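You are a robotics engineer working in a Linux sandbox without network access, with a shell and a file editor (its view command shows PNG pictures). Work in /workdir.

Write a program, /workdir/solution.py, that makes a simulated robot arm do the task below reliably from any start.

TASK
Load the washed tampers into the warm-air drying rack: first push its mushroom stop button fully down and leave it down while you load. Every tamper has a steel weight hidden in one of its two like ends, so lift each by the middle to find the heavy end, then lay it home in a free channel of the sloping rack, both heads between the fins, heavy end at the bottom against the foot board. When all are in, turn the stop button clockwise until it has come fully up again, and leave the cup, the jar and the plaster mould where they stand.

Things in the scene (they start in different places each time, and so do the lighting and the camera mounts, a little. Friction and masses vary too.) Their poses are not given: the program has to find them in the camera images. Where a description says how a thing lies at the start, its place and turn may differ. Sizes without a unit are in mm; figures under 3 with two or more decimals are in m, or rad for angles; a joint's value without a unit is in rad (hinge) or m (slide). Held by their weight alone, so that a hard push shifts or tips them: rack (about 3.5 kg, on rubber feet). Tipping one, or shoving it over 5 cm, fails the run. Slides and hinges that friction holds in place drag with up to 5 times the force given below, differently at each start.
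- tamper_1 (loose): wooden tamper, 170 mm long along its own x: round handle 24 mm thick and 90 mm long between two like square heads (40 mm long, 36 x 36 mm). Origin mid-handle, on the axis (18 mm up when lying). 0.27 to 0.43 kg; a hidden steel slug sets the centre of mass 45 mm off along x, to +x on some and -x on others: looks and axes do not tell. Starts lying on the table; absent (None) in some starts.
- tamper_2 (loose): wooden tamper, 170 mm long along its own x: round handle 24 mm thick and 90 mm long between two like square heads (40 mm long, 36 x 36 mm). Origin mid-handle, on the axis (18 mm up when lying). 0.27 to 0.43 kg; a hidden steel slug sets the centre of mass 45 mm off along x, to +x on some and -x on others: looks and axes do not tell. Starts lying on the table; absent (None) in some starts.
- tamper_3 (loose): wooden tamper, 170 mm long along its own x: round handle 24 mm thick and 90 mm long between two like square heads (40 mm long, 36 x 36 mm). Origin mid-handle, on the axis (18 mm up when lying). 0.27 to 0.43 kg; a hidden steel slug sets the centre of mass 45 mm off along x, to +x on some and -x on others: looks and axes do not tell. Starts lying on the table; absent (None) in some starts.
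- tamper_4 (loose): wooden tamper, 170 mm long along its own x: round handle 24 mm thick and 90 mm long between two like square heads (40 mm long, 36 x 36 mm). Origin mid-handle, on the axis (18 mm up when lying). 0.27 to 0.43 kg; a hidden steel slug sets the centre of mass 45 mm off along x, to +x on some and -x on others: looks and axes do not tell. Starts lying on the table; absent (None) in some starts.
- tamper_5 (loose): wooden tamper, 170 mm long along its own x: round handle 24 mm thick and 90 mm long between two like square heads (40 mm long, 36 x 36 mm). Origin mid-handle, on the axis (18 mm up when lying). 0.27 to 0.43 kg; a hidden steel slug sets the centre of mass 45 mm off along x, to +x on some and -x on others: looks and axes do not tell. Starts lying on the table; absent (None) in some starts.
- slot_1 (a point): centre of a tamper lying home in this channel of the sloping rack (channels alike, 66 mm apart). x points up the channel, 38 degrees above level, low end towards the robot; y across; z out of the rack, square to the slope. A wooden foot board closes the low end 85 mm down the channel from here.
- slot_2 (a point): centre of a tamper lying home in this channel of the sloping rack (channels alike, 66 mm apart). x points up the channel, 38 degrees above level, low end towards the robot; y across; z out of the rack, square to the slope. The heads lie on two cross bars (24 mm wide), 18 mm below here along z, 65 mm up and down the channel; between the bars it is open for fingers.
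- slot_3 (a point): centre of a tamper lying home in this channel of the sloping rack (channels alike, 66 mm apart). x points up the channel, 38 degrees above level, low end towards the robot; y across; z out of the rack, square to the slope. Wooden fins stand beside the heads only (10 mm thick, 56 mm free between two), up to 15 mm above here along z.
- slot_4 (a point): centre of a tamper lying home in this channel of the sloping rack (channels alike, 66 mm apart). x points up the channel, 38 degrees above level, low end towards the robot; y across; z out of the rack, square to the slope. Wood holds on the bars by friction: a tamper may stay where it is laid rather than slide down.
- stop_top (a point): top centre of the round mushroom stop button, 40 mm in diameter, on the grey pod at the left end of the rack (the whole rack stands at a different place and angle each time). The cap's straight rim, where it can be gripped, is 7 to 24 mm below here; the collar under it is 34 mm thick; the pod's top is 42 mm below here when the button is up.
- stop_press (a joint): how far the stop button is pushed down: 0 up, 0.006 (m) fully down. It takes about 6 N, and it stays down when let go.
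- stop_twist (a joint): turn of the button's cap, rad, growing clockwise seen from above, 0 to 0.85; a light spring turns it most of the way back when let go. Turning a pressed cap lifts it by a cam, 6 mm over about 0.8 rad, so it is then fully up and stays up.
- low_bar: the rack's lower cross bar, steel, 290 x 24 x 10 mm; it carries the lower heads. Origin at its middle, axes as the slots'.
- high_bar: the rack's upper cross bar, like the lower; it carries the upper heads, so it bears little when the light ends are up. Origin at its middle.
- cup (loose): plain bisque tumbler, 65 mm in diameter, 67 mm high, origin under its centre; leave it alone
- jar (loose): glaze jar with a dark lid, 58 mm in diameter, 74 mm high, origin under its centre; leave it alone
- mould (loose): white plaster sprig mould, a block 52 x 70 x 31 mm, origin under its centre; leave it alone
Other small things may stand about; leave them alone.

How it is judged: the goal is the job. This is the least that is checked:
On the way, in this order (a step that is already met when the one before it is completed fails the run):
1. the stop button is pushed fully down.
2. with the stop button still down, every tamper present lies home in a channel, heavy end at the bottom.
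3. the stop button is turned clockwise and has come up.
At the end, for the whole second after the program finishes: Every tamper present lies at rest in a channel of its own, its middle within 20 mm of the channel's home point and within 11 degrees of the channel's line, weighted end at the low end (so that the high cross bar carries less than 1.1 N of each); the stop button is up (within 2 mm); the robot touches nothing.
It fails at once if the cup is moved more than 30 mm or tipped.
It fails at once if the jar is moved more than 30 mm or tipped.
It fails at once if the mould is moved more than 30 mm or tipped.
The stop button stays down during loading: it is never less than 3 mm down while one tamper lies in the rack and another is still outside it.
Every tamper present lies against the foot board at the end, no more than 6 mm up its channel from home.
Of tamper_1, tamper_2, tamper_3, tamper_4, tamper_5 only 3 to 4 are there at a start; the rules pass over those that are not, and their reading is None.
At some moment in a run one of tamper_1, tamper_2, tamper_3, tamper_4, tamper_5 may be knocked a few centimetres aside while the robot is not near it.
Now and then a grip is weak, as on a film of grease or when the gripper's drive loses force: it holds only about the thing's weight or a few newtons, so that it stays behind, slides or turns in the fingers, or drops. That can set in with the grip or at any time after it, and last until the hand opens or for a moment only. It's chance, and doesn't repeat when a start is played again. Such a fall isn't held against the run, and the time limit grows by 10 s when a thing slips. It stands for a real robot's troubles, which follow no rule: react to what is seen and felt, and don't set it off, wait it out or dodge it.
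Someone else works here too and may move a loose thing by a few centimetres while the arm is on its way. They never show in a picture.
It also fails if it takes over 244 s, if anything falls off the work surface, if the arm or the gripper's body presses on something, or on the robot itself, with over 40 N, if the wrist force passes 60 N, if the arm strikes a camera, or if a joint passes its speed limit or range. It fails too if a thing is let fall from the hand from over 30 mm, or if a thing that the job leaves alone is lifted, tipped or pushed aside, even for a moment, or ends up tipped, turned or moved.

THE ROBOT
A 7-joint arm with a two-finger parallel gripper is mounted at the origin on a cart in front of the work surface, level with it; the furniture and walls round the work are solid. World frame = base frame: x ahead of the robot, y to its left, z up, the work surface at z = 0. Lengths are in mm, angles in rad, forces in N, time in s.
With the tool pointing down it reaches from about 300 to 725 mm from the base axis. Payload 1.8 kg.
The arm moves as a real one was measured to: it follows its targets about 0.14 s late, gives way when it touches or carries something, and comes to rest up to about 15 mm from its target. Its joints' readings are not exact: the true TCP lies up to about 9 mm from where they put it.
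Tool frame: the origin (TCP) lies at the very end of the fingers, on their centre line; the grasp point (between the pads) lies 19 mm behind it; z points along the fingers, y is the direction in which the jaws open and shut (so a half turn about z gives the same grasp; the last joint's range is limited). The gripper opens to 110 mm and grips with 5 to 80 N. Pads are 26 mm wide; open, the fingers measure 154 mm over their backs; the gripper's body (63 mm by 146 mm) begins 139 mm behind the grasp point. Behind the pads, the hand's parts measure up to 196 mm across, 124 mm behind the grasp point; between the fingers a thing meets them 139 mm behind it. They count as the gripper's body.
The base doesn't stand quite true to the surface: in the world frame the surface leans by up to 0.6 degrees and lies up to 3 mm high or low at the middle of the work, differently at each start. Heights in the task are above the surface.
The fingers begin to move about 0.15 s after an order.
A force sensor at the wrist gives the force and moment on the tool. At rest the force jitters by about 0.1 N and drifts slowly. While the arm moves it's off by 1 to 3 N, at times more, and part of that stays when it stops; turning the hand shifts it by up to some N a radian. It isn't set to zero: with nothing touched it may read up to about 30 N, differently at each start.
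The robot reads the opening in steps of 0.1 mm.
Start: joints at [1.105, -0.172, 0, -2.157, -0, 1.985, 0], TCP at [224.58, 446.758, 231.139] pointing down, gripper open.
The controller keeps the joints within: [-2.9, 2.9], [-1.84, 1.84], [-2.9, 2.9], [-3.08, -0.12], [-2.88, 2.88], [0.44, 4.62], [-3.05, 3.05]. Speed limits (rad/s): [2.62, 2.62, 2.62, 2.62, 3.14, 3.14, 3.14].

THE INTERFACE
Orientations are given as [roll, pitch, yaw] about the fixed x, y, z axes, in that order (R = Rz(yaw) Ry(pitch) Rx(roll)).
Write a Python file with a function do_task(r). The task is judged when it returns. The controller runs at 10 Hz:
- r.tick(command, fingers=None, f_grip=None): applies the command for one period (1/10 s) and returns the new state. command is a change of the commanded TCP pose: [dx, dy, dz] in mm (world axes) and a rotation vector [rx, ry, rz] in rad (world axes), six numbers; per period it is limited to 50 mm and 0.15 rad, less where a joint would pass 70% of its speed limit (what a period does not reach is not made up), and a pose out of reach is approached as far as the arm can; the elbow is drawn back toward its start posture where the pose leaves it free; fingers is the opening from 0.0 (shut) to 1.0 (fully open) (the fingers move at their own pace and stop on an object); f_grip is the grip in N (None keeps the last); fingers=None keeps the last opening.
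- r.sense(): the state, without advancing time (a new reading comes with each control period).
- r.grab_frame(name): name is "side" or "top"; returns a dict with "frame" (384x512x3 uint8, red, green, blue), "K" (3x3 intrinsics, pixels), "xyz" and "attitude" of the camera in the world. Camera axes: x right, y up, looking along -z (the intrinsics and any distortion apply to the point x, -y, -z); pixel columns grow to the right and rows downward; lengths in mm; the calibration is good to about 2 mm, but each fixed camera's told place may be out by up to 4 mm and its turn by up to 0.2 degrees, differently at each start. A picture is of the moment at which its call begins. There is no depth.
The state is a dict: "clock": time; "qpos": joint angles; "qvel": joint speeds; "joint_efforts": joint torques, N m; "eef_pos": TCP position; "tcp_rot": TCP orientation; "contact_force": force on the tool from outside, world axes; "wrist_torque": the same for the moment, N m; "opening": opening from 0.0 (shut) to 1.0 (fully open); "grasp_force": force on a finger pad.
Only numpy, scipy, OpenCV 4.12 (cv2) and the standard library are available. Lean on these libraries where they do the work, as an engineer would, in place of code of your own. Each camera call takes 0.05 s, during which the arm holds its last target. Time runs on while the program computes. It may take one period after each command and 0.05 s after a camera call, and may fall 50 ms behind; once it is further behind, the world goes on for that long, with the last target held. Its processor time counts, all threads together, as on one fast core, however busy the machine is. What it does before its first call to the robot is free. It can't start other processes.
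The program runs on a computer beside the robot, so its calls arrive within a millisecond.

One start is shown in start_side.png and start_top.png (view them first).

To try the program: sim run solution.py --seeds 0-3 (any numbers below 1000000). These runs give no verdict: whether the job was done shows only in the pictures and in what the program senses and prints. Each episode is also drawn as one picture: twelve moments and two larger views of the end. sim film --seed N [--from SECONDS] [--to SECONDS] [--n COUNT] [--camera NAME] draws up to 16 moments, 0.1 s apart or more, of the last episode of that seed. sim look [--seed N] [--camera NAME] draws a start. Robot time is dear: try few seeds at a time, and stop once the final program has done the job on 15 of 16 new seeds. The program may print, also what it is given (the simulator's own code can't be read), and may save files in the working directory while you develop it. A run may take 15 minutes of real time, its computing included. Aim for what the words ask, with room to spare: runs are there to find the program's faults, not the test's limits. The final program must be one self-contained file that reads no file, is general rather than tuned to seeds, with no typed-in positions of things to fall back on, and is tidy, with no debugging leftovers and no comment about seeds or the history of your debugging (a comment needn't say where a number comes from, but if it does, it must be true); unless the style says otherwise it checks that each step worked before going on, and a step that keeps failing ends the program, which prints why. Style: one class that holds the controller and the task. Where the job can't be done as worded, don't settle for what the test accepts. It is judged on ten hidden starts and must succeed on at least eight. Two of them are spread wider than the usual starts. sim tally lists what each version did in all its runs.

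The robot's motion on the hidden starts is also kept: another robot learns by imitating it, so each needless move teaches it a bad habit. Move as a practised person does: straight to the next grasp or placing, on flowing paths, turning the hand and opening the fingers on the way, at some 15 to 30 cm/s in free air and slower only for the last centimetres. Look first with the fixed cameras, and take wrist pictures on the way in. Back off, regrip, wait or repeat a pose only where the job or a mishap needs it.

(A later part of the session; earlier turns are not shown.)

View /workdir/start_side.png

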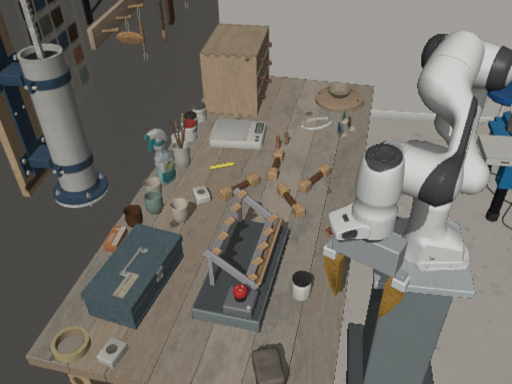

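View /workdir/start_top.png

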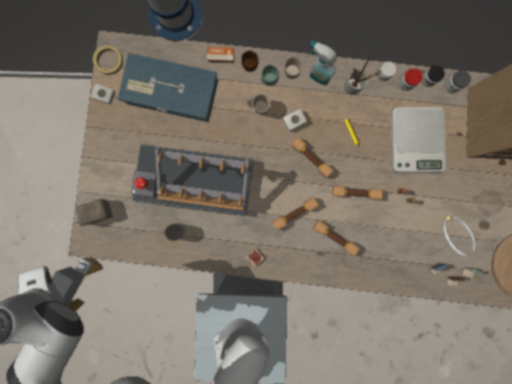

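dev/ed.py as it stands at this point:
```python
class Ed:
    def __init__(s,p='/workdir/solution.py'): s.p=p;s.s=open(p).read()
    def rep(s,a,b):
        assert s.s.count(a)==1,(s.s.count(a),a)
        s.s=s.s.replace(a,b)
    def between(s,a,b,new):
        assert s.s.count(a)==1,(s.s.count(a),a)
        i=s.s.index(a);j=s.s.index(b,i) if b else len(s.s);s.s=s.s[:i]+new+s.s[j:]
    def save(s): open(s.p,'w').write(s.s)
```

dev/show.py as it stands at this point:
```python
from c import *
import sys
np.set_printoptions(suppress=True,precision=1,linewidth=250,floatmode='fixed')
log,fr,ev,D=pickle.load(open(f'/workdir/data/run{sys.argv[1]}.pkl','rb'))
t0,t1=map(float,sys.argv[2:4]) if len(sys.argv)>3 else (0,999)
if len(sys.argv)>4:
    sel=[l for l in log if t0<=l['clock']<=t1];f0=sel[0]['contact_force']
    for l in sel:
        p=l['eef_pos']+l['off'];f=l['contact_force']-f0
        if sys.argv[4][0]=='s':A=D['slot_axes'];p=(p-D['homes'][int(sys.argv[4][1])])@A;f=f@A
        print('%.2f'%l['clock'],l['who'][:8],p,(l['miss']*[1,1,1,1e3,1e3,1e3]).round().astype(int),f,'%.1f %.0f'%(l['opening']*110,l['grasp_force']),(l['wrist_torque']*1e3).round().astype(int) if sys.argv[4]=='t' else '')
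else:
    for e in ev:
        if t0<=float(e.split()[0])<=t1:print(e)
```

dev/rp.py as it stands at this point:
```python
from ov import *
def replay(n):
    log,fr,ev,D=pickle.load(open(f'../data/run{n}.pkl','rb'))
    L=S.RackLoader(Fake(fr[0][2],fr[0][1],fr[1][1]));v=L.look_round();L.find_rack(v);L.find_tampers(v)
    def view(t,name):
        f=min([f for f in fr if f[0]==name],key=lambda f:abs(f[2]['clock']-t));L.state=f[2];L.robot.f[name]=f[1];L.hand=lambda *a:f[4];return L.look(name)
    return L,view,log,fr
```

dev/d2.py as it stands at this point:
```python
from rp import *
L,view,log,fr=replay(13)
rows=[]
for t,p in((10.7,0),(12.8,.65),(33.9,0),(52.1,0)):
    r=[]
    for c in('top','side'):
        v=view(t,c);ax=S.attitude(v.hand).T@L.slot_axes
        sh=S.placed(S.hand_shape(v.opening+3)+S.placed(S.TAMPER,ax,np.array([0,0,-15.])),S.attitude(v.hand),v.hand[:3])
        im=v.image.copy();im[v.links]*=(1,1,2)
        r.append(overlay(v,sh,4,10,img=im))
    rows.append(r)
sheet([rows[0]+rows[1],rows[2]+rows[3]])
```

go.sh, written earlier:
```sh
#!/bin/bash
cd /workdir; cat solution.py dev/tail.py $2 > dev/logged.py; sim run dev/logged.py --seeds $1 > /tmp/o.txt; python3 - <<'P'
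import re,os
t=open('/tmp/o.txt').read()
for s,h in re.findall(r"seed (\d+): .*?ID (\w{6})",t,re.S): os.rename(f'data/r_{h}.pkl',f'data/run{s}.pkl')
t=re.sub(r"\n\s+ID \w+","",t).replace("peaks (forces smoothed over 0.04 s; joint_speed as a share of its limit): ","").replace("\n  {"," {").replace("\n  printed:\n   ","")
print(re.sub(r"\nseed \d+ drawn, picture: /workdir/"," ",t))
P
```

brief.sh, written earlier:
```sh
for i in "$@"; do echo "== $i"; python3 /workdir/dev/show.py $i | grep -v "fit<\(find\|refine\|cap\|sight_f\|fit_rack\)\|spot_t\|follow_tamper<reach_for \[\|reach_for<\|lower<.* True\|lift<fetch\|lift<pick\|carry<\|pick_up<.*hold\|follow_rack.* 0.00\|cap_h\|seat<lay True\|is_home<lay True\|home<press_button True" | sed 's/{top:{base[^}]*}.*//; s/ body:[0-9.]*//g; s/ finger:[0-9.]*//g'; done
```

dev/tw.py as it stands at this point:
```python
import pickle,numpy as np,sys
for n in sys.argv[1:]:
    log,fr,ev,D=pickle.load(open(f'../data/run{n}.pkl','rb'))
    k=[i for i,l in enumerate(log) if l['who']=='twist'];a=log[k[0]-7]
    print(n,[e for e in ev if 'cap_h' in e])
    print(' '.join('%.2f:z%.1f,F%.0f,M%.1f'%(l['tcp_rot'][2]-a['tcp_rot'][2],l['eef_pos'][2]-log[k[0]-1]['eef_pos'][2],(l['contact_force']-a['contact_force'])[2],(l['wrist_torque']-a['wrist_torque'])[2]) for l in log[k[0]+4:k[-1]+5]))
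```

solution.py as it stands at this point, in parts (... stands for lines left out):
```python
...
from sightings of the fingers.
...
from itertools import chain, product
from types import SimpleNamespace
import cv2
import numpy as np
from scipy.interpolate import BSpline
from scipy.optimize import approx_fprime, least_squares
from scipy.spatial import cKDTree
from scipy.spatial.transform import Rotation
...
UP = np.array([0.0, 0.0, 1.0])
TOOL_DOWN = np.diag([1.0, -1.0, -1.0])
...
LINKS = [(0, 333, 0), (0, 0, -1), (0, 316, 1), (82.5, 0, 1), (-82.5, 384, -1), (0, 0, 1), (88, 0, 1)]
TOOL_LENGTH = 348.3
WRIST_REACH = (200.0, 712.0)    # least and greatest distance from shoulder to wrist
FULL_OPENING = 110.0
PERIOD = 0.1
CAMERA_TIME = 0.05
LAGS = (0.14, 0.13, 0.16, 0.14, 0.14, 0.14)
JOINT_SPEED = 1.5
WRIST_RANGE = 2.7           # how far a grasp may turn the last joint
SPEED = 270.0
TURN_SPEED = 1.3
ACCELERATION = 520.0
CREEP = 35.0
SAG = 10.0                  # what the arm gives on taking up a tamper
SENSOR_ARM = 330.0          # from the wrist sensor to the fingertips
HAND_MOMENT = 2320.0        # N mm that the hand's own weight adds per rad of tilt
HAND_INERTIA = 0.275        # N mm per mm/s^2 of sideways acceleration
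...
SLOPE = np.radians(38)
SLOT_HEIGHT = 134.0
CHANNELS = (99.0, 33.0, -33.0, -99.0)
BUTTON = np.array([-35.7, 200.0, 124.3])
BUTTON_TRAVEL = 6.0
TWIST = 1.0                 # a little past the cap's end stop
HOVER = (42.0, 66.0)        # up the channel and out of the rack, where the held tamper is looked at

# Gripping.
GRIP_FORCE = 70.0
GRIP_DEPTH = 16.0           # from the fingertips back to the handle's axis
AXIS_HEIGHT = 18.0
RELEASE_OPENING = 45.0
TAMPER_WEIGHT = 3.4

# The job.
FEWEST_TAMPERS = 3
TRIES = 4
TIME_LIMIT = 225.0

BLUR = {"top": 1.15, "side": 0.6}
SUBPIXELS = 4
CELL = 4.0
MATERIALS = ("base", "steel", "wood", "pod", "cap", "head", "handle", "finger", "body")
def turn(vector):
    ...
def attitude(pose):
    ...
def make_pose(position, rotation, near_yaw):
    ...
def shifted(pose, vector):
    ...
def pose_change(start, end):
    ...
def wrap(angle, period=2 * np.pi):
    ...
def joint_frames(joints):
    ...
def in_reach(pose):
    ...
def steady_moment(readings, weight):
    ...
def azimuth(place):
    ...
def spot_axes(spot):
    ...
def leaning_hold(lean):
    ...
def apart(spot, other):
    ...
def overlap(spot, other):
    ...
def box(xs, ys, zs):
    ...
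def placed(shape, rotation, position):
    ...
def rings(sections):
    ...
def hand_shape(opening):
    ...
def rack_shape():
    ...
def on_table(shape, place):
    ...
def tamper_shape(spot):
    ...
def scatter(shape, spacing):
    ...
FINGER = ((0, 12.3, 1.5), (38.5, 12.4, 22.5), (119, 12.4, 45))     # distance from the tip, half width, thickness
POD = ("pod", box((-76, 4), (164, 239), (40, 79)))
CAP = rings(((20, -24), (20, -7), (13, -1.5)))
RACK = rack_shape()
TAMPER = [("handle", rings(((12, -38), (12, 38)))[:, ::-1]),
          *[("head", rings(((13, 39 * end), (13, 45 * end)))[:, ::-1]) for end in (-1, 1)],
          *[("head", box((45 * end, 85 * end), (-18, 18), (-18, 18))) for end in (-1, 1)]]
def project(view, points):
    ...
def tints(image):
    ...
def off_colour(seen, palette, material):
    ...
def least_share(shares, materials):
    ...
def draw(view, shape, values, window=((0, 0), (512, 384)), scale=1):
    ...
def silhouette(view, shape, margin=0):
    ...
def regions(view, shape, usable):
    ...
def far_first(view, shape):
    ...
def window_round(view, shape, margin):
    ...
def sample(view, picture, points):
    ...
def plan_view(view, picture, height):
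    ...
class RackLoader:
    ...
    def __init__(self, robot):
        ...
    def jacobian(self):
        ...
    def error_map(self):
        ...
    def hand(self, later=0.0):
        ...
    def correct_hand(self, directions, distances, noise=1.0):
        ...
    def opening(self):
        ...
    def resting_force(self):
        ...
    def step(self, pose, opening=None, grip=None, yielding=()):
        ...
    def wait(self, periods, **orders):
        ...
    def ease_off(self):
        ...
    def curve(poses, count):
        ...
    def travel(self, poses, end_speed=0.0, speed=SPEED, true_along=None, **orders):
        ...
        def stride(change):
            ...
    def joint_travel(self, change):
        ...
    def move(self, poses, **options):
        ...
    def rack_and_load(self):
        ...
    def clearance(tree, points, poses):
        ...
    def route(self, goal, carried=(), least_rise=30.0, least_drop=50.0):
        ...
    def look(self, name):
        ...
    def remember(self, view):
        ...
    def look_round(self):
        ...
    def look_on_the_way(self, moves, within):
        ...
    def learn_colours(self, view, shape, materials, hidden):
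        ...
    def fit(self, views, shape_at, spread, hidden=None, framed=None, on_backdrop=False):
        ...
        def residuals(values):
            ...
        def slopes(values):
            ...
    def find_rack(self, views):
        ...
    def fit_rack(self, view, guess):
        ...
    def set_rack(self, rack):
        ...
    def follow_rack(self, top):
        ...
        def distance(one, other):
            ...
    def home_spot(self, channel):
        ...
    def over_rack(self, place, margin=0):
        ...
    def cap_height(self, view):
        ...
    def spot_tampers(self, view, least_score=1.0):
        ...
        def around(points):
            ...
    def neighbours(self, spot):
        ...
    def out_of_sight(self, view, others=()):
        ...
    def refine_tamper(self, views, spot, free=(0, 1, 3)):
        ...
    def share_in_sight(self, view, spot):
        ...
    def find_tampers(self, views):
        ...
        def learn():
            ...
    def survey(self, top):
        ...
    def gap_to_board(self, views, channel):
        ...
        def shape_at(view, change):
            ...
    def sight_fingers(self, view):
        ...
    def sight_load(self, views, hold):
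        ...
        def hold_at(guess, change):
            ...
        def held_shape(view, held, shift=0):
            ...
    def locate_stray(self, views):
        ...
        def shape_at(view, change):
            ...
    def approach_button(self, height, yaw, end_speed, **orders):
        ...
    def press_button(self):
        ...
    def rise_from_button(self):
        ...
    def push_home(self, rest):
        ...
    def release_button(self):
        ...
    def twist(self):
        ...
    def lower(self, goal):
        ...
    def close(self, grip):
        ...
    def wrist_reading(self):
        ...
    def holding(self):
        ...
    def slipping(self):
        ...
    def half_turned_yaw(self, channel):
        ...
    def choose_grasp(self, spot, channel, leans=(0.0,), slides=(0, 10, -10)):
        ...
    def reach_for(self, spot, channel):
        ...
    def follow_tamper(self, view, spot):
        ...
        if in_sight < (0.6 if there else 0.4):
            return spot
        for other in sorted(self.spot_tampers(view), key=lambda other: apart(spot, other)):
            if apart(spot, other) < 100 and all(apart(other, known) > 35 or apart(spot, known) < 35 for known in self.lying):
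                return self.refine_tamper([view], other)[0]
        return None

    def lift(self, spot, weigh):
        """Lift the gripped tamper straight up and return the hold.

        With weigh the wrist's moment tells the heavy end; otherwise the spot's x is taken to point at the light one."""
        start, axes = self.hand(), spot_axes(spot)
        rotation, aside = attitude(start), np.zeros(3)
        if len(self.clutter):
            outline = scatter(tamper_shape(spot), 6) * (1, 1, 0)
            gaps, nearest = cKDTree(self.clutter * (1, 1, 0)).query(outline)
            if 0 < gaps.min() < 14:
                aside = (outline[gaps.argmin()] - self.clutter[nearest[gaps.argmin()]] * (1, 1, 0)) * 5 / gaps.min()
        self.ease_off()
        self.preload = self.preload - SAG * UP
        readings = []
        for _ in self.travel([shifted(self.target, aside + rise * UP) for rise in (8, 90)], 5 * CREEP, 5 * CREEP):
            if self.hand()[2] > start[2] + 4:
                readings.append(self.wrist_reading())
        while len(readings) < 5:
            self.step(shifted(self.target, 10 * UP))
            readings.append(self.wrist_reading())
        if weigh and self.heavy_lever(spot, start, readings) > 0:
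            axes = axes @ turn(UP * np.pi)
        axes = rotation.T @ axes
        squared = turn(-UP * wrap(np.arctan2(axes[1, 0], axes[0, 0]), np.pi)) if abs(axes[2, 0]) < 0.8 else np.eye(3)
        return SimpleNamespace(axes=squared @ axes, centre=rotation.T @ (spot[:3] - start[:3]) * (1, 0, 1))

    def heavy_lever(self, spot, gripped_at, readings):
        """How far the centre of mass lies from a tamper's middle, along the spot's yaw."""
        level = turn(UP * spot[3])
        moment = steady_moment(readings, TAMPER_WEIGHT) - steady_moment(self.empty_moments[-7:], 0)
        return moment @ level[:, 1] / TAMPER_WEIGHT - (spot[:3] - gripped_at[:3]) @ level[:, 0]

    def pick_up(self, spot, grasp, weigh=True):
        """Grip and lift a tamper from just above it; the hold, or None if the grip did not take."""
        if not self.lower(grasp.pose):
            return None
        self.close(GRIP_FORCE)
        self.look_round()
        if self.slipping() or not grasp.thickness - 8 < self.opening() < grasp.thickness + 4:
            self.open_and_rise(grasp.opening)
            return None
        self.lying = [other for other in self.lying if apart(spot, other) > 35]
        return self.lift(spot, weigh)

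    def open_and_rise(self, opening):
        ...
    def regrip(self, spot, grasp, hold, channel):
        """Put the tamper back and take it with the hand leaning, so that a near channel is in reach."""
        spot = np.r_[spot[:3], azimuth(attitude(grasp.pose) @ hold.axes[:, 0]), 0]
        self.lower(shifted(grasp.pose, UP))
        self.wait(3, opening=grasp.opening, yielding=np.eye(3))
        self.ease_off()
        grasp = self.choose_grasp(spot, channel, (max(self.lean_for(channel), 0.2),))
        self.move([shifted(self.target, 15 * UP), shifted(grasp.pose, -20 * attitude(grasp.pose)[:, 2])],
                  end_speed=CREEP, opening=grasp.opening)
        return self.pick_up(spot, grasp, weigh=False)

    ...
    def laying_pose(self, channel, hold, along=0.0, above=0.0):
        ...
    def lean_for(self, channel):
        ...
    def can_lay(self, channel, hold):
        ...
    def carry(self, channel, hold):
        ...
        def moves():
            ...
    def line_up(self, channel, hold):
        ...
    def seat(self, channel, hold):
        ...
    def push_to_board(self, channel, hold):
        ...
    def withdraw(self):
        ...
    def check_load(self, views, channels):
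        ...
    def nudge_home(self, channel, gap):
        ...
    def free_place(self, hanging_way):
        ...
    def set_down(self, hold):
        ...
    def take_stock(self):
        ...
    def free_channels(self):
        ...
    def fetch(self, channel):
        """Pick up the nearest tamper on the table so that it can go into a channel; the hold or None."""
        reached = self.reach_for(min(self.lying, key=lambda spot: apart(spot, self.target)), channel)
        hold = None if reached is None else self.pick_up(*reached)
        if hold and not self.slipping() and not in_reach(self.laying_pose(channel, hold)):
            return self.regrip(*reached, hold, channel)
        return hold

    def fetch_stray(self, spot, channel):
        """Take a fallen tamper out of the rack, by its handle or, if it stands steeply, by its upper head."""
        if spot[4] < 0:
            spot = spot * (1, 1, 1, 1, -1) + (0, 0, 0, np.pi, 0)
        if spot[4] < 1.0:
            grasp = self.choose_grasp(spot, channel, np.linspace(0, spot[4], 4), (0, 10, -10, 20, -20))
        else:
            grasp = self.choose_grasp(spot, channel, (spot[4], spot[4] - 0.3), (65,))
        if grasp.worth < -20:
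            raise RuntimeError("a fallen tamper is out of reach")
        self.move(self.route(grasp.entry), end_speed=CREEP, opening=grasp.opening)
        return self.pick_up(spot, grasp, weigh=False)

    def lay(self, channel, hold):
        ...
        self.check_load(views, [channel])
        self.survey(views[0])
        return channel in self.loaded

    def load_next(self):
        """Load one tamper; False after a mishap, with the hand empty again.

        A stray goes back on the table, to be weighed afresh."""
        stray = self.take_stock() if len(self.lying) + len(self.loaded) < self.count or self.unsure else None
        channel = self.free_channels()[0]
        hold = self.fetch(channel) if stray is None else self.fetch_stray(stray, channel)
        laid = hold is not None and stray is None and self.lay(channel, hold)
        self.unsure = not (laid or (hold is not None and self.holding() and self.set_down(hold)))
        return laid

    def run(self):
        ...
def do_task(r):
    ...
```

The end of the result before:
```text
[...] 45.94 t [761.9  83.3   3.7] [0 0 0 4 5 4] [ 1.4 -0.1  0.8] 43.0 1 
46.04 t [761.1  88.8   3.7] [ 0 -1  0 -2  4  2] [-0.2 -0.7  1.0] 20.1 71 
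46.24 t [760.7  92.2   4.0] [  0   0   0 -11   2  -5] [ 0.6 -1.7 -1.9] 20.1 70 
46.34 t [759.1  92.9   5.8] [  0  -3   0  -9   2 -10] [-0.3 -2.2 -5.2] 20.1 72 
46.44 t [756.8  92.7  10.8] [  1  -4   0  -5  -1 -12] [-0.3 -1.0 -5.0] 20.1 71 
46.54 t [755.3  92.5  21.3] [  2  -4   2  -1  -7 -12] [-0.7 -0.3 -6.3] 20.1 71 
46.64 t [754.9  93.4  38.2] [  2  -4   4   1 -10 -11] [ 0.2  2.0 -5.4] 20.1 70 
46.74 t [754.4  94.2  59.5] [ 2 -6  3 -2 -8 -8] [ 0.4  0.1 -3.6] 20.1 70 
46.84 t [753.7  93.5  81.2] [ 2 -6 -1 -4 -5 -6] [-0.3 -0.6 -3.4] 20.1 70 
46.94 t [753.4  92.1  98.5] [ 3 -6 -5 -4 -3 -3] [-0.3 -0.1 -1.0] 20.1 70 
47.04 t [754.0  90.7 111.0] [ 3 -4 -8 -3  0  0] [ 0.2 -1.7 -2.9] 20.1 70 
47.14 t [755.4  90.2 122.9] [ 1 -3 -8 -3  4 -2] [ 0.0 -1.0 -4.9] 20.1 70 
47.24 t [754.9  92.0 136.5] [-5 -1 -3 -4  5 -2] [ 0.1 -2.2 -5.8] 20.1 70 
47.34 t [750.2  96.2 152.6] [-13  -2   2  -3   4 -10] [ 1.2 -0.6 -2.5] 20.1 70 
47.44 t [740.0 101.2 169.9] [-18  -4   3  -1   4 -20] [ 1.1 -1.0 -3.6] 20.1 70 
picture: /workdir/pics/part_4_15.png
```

```bash
cd /workdir/dev; export OMP_NUM_THREADS=1 OPENBLAS_NUM_THREADS=1; python3 - <<'E'
from ed import Ed
e=Ed()
e.between('''    def lift(self, spot, weigh):''','''        start, axes = self.hand(), spot_axes''','''    def lift(self, spot, lever):
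        """Lift the gripped tamper straight up and return the hold, with whether its heavy end is known.

        The lever of its weight along the spot's x is felt at the wrist, unless it is given."""
''')
e.rep('''        if weigh and self.heavy_lever(spot, start, readings) > 0:
''','''        if lever is None:
            lever = self.heavy_lever(spot, start, readings)
        if lever > 0:
''')
e.rep('''        return SimpleNamespace(axes=squared @ axes, centre=rotation.T @ (spot[:3] - start[:3]) * (1, 0, 1))''','''        return SimpleNamespace(axes=squared @ axes, centre=rotation.T @ (spot[:3] - start[:3]) * (1, 0, 1),
                               weighed=0.35 < abs(lever) / SLUG_OFFSET < 1.9)''')
e.rep("grasp, weigh=True):","grasp, lever=None):")
e.rep("self.lift(spot, weigh)","self.lift(spot, lever)")
e.rep('''                  end_speed=CREEP, opening=grasp.opening)
        return self.pick_up(spot, grasp, weigh=False)''','''                  end_speed=CREEP, opening=grasp.opening)
        return self.pick_up(spot, grasp, -SLUG_OFFSET)''')
e.rep("self.pick_up(spot, grasp, weigh=False)","self.pick_up(spot, grasp, lever=0)")
e.rep("TAMPER_WEIGHT = 3.4\n","TAMPER_WEIGHT = 3.4\nSLUG_OFFSET = 45.0          # from a tamper's middle to its centre of mass\n")
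e.rep("if hold and not self.slipping() and","if hold and hold.weighed and not self.slipping() and")
e.rep("hold is not None and stray is None and self.lay","hold is not None and hold.weighed and self.lay")
e.rep("        A stray goes back on the table, to be weighed afresh.","        One that has slipped, or whose heavy end is in doubt, is put down in the open to be taken afresh.")
e.save()
E
cat > hook_nudge.py <<'E'
H0=HOOK
def HOOK(L,R):
    H0(L,R);seat=L.seat;n=[0]
    def s(ch,h):
        n[0]+=1
        if n[0]==1:h=SimpleNamespace(axes=h.axes,centre=h.centre-22*h.axes[:,0])
        return seat(ch,h)
    L.seat=s
E
(cat hook_drop.py hook_nudge.py; echo "PLAN=[None,('weak',200,150,8),('open',50,120,3)]") > h.py; ./go.sh 16-18 dev/h.py;bash brief.sh 16 17 18 | cut -c1-170 | grep -v "fit<sight_l" | head -90; python3 show.py 16 | grep gap_to_board\<
```

```text
seed 16: ran (58.99 s, 1.14 s of it while the program computed) {'wrist_N': 24.8, 'joint_speed': 0.48}; upsets: ['tamper_1 was moved 20 mm at 5.1 s'] DONE
seed 17: ran (77.38 s, 1.48 s of it while the program computed) {'wrist_N': 24.63, 'joint_speed': 0.63}; upsets: ['tamper_3 knocked at 36.0 s'] Stopped: a tamper would not go home in the rack
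seed 18: ran (73.26 s, 1.76 s of it while the program computed) {'wrist_N': 16.68, 'joint_speed': 0.69}; upsets: ['tamper_1 was moved 35 mm at 6.3 s', 'tamper_2 knocked at 14.7 s'] DONE pics/film_52_16.png pics/film_52_17.png pics/film_52_18.png
3 run

== 16
8.1 heavy_lever<lift 42.54
12.5 seat<s True
18.2 heavy_lever<lift 58.11
19.6 INJECT ('weak', 200, 150, 8)
20.2 sight_load<line_up hold[-2.9 -0.  -1.8] pitch -64.3
20.2 line_up<carry None
20.2 free_place<set_down [ 512.6 -169.9    5.2]
25.3 set_down<load_next True
29.9 heavy_lever<lift 61.04
31.4 INJECT ('open', 50, 120, 3)
31.6 line_up<carry None
37.2 heavy_lever<lift 36.65
40.7 seat<s True
46.6 heavy_lever<lift -44.44
51.0 seat<s True
56.3 twist<release_button True
== 17
8.8 heavy_lever<lift 36.54
8.8 free_place<set_down [ 534.2 -225.9    1.4]
12.3 set_down<load_next True
15.1 heavy_lever<lift 36.95
19.1 seat<s True
22.5 fit<locate_stray ([ 3.9 -1.1  6.  -0.2  0. ], {side:{base:1.00 steel:1.00 wood:0.72 head:1.00 handle:1.00 cap:0.28}})
22.5 fit<locate_stray ([ 0.2 -0.4 -0.6  0.  -0. ], {side:{base:1.00 steel:1.00 wood:0.55 head:1.00 handle:1.00 cap:0.23}})
22.5 locate_stray<l2 [626.5 320.1 125.4   3.3   1.6]
22.5 dbg (np.float64(0.6198979591836735), np.float32(11.419448))
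22.5 take_stock<load_next [626.5 320.1 125.4   3.3   1.6]
27.1 free_place<set_down [595.7 -71.8   1.4]
34.0 set_down<load_next True
37.0 pick_up<fetch None
41.1 fit<locate_stray ([ -0.6 -10.3  -3.7  -0.1   0. ], {top:{head:1.00} side:{head:0.99 handle:1.00 steel:0.70 wood:1.00}})
41.1 fit<locate_stray ([ 0.  0.  0. -0.  0.], {top:{head:1.00} side:{head:0.99 handle:1.00 steel:0.70 wood:1.00}})
41.1 locate_stray<l2 [669.9 -64.8  84.3   3.3   1.5]
41.1 dbg (np.float64(0.4713656387665198), np.float32(11.367658))
41.1 take_stock<load_next [669.9 -64.8  84.3   3.3   1.5]
44.5 free_place<set_down [635.4 -76.6   1.4]
48.1 set_down<load_next True
51.1 pick_up<fetch None
55.2 fit<locate_stray ([-2.1 -4.9  4.1 -0.1  0. ], {top:{head:0.99} side:{head:0.97 handle:1.00 steel:0.60}})
55.2 fit<locate_stray ([-0.   0.1  0.2 -0.1  0. ], {top:{head:0.99} side:{head:0.98 handle:1.00 steel:0.54}})
55.2 locate_stray<l2 [716.3 -59.3  84.3   3.3   1.6]
55.2 dbg (np.float64(0.95703125), np.float32(13.026827))
55.2 take_stock<load_next [716.3 -59.3  84.3   3.3   1.6]
58.7 free_place<set_down [635.4 -76.6   1.4]
62.4 set_down<load_next True
64.2 lower<pick_up False
64.2 pick_up<fetch None
68.5 fit<locate_stray ([  4.7 -12.5 -13.1  -0.    0.2], {top:{head:0.97} side:{head:0.98 handle:1.00 steel:0.62 wood:1.00}})
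68.5 fit<locate_stray ([ 0.1 -0.1 -0.1 -0.   0. ], {top:{head:0.97} side:{head:0.98 handle:1.00 steel:0.58 wood:1.00}})
68.5 locate_stray<l2 [707.2 -67.1  82.8   3.2   1.6]
68.5 dbg (np.float64(0.8862745098039215), np.float32(12.765093))
68.5 take_stock<load_next [707.2 -67.1  82.8   3.2   1.6]
72.0 free_place<set_down [635.4 -76.6   1.4]
76.1 set_down<load_next True
== 18
8.5 heavy_lever<lift 39.71
12.7 seat<s True
18.8 heavy_lever<lift 47.69
20.6 INJECT ('weak', 200, 150, 8)
21.2 sight_load<line_up hold[-3.3 -0.  -6.7] pitch -60.1
22.8 follow_rack<look_on_the_way 13.50
22.8 sight_load<line_up hold[ 1.2 -0.  -4. ] pitch -59.9
22.8 line_up<carry None
22.8 free_place<set_down [459.6 -18.4   0.2]
27.6 set_down<load_next True
32.3 heavy_lever<lift 54.23
32.6 follow_rack<look_on_the_way 13.91
32.6 line_up<carry None
32.6 free_place<set_down [458.5 -36.8   0.2]
36.5 set_down<load_next True
39.2 heavy_lever<lift -54.80
42.6 seat<s True
48.6 heavy_lever<lift -34.32
53.3 seat<s True
59.3 heavy_lever<lift -42.38
64.1 seat<s True
70.3 twist<release_button True
13.6 gap_to_board<check_load -2.15
32.8 gap_to_board<check_load -1.31
41.8 gap_to_board<check_load -1.86
52.1 gap_to_board<check_load -1.11
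54.6 gap_to_board<check_load -1.61
54.6 gap_to_board<check_load -2.95
54.6 gap_to_board<check_load -3.36
54.6 gap_to_board<check_load -3.52
57.4 gap_to_board<check_load -2.65
57.4 gap_to_board<check_load -2.67
57.4 gap_to_board<check_load -2.83
57.4 gap_to_board<check_load -3.86
```

```bash
cd /workdir/dev; export OMP_NUM_THREADS=1 OPENBLAS_NUM_THREADS=1; python3 show.py 18 20.5 33 | grep "rack" | cut -c1-200; python3 show.py 18 | grep "fit<fit_rack" | sed -n '/^\(2[0-9]\|3[0-3]\)\./p' | cut -c1-150; cat > d2.py <<'E'
from rp import *
L,view,log,fr=replay(18)
r=[]
for t in(21.2,22.8,32.6):
    v=view(t,'top');im=v.image.copy();im[v.arm]*=(1,1,2);r.append(overlay(v,L.rack_shape,4,10,img=im))
sheet([r])
E
python3 d2.py
```

View /tmp/a.png

```text
20.7 fit<fit_rack ([-0.4 -1.1 -0. ], {top:{base:0.94 steel:0.88 wood:0.70 pod:1.00 cap:0.34}})
20.7 follow_rack<look_on_the_way 0.00
21.2 fit<fit_rack ([-0.8 -1.  -0. ], {top:{base:0.99 steel:0.97 wood:0.66 pod:1.00 cap:0.35}})
21.2 follow_rack<look_on_the_way 0.00
22.8 fit<fit_rack ([ 5.9 -0.4 -0.1], {top:{base:0.97 steel:1.00 wood:0.61 pod:1.00}})
22.8 fit<fit_rack ([ 1.7  0.6 -0. ], {top:{base:0.94 steel:1.00 wood:0.67 pod:1.00}})
22.8 fit<fit_rack ([-0.1  0.1  0. ], {top:{base:0.95 steel:1.00 wood:0.64 pod:1.00}})
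22.8 fit<fit_rack ([-12.4 -20.4  -0.1], {top:{base:0.87 steel:0.96 wood:0.73 pod:1.00}})
22.8 fit<fit_rack ([-0.6 -0.4  0. ], {top:{base:0.93 steel:0.98 wood:0.69 pod:1.00}})
22.8 follow_rack<look_on_the_way 13.50
32.6 fit<fit_rack ([-8.6 -2.6  0.1], {top:{base:1.00 steel:0.94 wood:0.81 pod:1.00 cap:0.36}})
32.6 fit<fit_rack ([-0.2 -0.   0. ], {top:{base:0.99 steel:0.96 wood:0.82 pod:1.00 cap:0.36}})
32.6 follow_rack<look_on_the_way 13.91
20.7 fit<fit_rack ([-0.4 -1.1 -0. ], {top:{base:0.94 steel:0.88 wood:0.70 pod:1.00 cap:0.34}})
21.2 fit<fit_rack ([-0.8 -1.  -0. ], {top:{base:0.99 steel:0.97 wood:0.66 pod:1.00 cap:0.35}})
22.8 fit<fit_rack ([ 5.9 -0.4 -0.1], {top:{base:0.97 steel:1.00 wood:0.61 pod:1.00}})
22.8 fit<fit_rack ([ 1.7  0.6 -0. ], {top:{base:0.94 steel:1.00 wood:0.67 pod:1.00}})
22.8 fit<fit_rack ([-0.1  0.1  0. ], {top:{base:0.95 steel:1.00 wood:0.64 pod:1.00}})
22.8 fit<fit_rack ([-12.4 -20.4  -0.1], {top:{base:0.87 steel:0.96 wood:0.73 pod:1.00}})
22.8 fit<fit_rack ([-0.6 -0.4  0. ], {top:{base:0.93 steel:0.98 wood:0.69 pod:1.00}})
32.6 fit<fit_rack ([-8.6 -2.6  0.1], {top:{base:1.00 steel:0.94 wood:0.81 pod:1.00 cap:0.36}})
32.6 fit<fit_rack ([-0.2 -0.   0. ], {top:{base:0.99 steel:0.96 wood:0.82 pod:1.00 cap:0.36}})
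```

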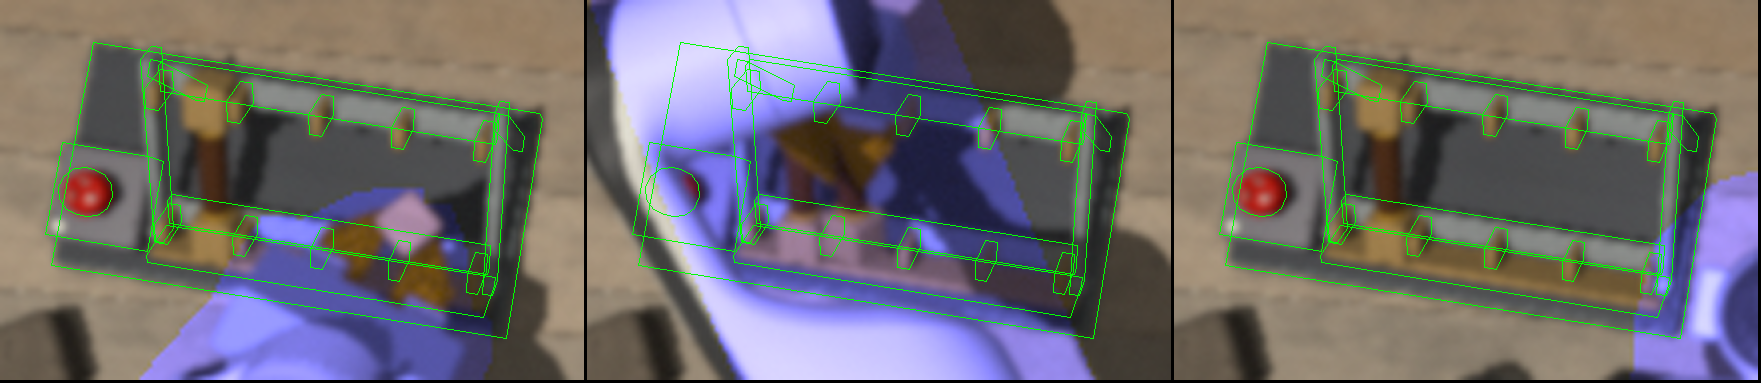

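```bash
cd /workdir/dev; export OMP_NUM_THREADS=1 OPENBLAS_NUM_THREADS=1; cat > d6.py <<'E'
from rp import *
for n in(2,8,9,11,13,16,18):
    L,view,log,fr=replay(n);ev=pickle.load(open(f'../data/run{n}.pkl','rb'))[2];o=[]
    for e in ev:
        if 'follow_rack<' in e:
            v=view(float(e.split()[0]),'top');m=S.silhouette(v,L.rack_shape);o.append('%.2f%s'%(1-v.arm[m].mean(),'' if e.endswith('0.00') else '*'))
    print(n,*o)
E
python3 d6.py; python3 show.py 11 37 39 | cut -c1-160
```

```text
2 0.99 0.72 0.77* 0.72 0.72 0.68 0.66 0.69 0.72* 0.71 0.77 0.88*
8 1.00 0.78 0.76 0.78 0.73 0.71 0.69 0.81 0.74 0.88 0.92
9 0.99 0.73 0.70 0.77 0.64 0.72 0.67 0.81 0.92
11 0.96 0.74 0.78 0.75 0.76 0.75 0.75 0.81 0.76 0.79 0.89
13 1.00 0.76 0.76 0.61 0.82 0.80 0.77 0.75 0.80 1.00 0.74 0.75 0.78 0.74 0.89 0.95
16 0.99 0.78 0.72 0.75 0.73 0.73 0.80 0.78 0.73 0.82 0.74 0.80 0.91
18 0.99 0.75 0.75 0.83 0.76 0.22* 0.95* 0.76 0.69 0.70 0.71 0.76 0.71 0.87 0.95
38.0 fit<fit_rack ([-0.6 -2.5 -0. ], {top:{base:1.00 steel:0.51 wood:0.98 pod:1.00 cap:0.42}})
38.0 fit<fit_rack ([ 0.   0.2 -0. ], {top:{base:1.00 steel:0.52 wood:0.93 pod:1.00 cap:0.42}})
38.0 fit<fit_rack ([-19.7 -25.2   0. ], {top:{base:0.84 steel:0.13 wood:0.99 pod:1.00 cap:0.42}})
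38.0 fit<fit_rack ([-1.6  1.1 -0. ], {top:{base:1.00 steel:0.53 wood:0.92 pod:1.00 cap:0.43}})
38.0 fit<fit_rack ([0. 0. 0.], {top:{base:1.00 steel:0.53 wood:0.91 pod:1.00 cap:0.43}})
38.0 fit<fit_rack ([ 20.4 -24.7  -0. ], {top:{base:0.89 steel:0.28 wood:0.87 pod:1.00 cap:0.42}})
38.0 fit<fit_rack ([0.9 0.8 0. ], {top:{base:1.00 steel:0.54 wood:0.94 pod:1.00 cap:0.42}})
38.0 fit<fit_rack ([-19.   19.3   0. ], {top:{base:0.85 steel:0.48 wood:0.99 pod:1.00 cap:0.42}})
38.0 fit<fit_rack ([-2.3  0.5 -0. ], {top:{base:1.00 steel:0.54 wood:0.93 pod:1.00 cap:0.43}})
38.0 fit<fit_rack ([0. 0. 0.], {top:{base:1.00 steel:0.53 wood:0.91 pod:1.00 cap:0.43}})
38.0 fit<fit_rack ([18.6 19.7 -0. ], {top:{base:0.83 steel:0.36 wood:0.88 pod:1.00 cap:0.42}})
38.0 fit<fit_rack ([3.1 0.5 0. ], {top:{base:0.99 steel:0.55 wood:0.93 pod:1.00 cap:0.42}})
38.0 fit<fit_rack ([-0. -0. -0.], {top:{base:1.00 steel:0.54 wood:0.94 pod:1.00 cap:0.42}})
38.0 follow_rack<look_on_the_way 0.00
38.7 fit<sight_load ([-0.6 -0.6 -1.9  0.  -0.9  0. ], {top:{head:1.00 handle:1.00 finger:0.92 body:0.96} side:{finger:1.00 head:1.00 handle:1.00 body:0.95}})
38.7 correct_hand<sight_load d=[-0.6 -0.6 -1.9] off=[-3.9 -2.1 -0.8]
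38.7 sight_load<carry hold[ -0.5   0.  -15.5] pitch -0.2
38.7 carry<lay hold[ -0.5   0.  -15.5] pitch -0.2
```

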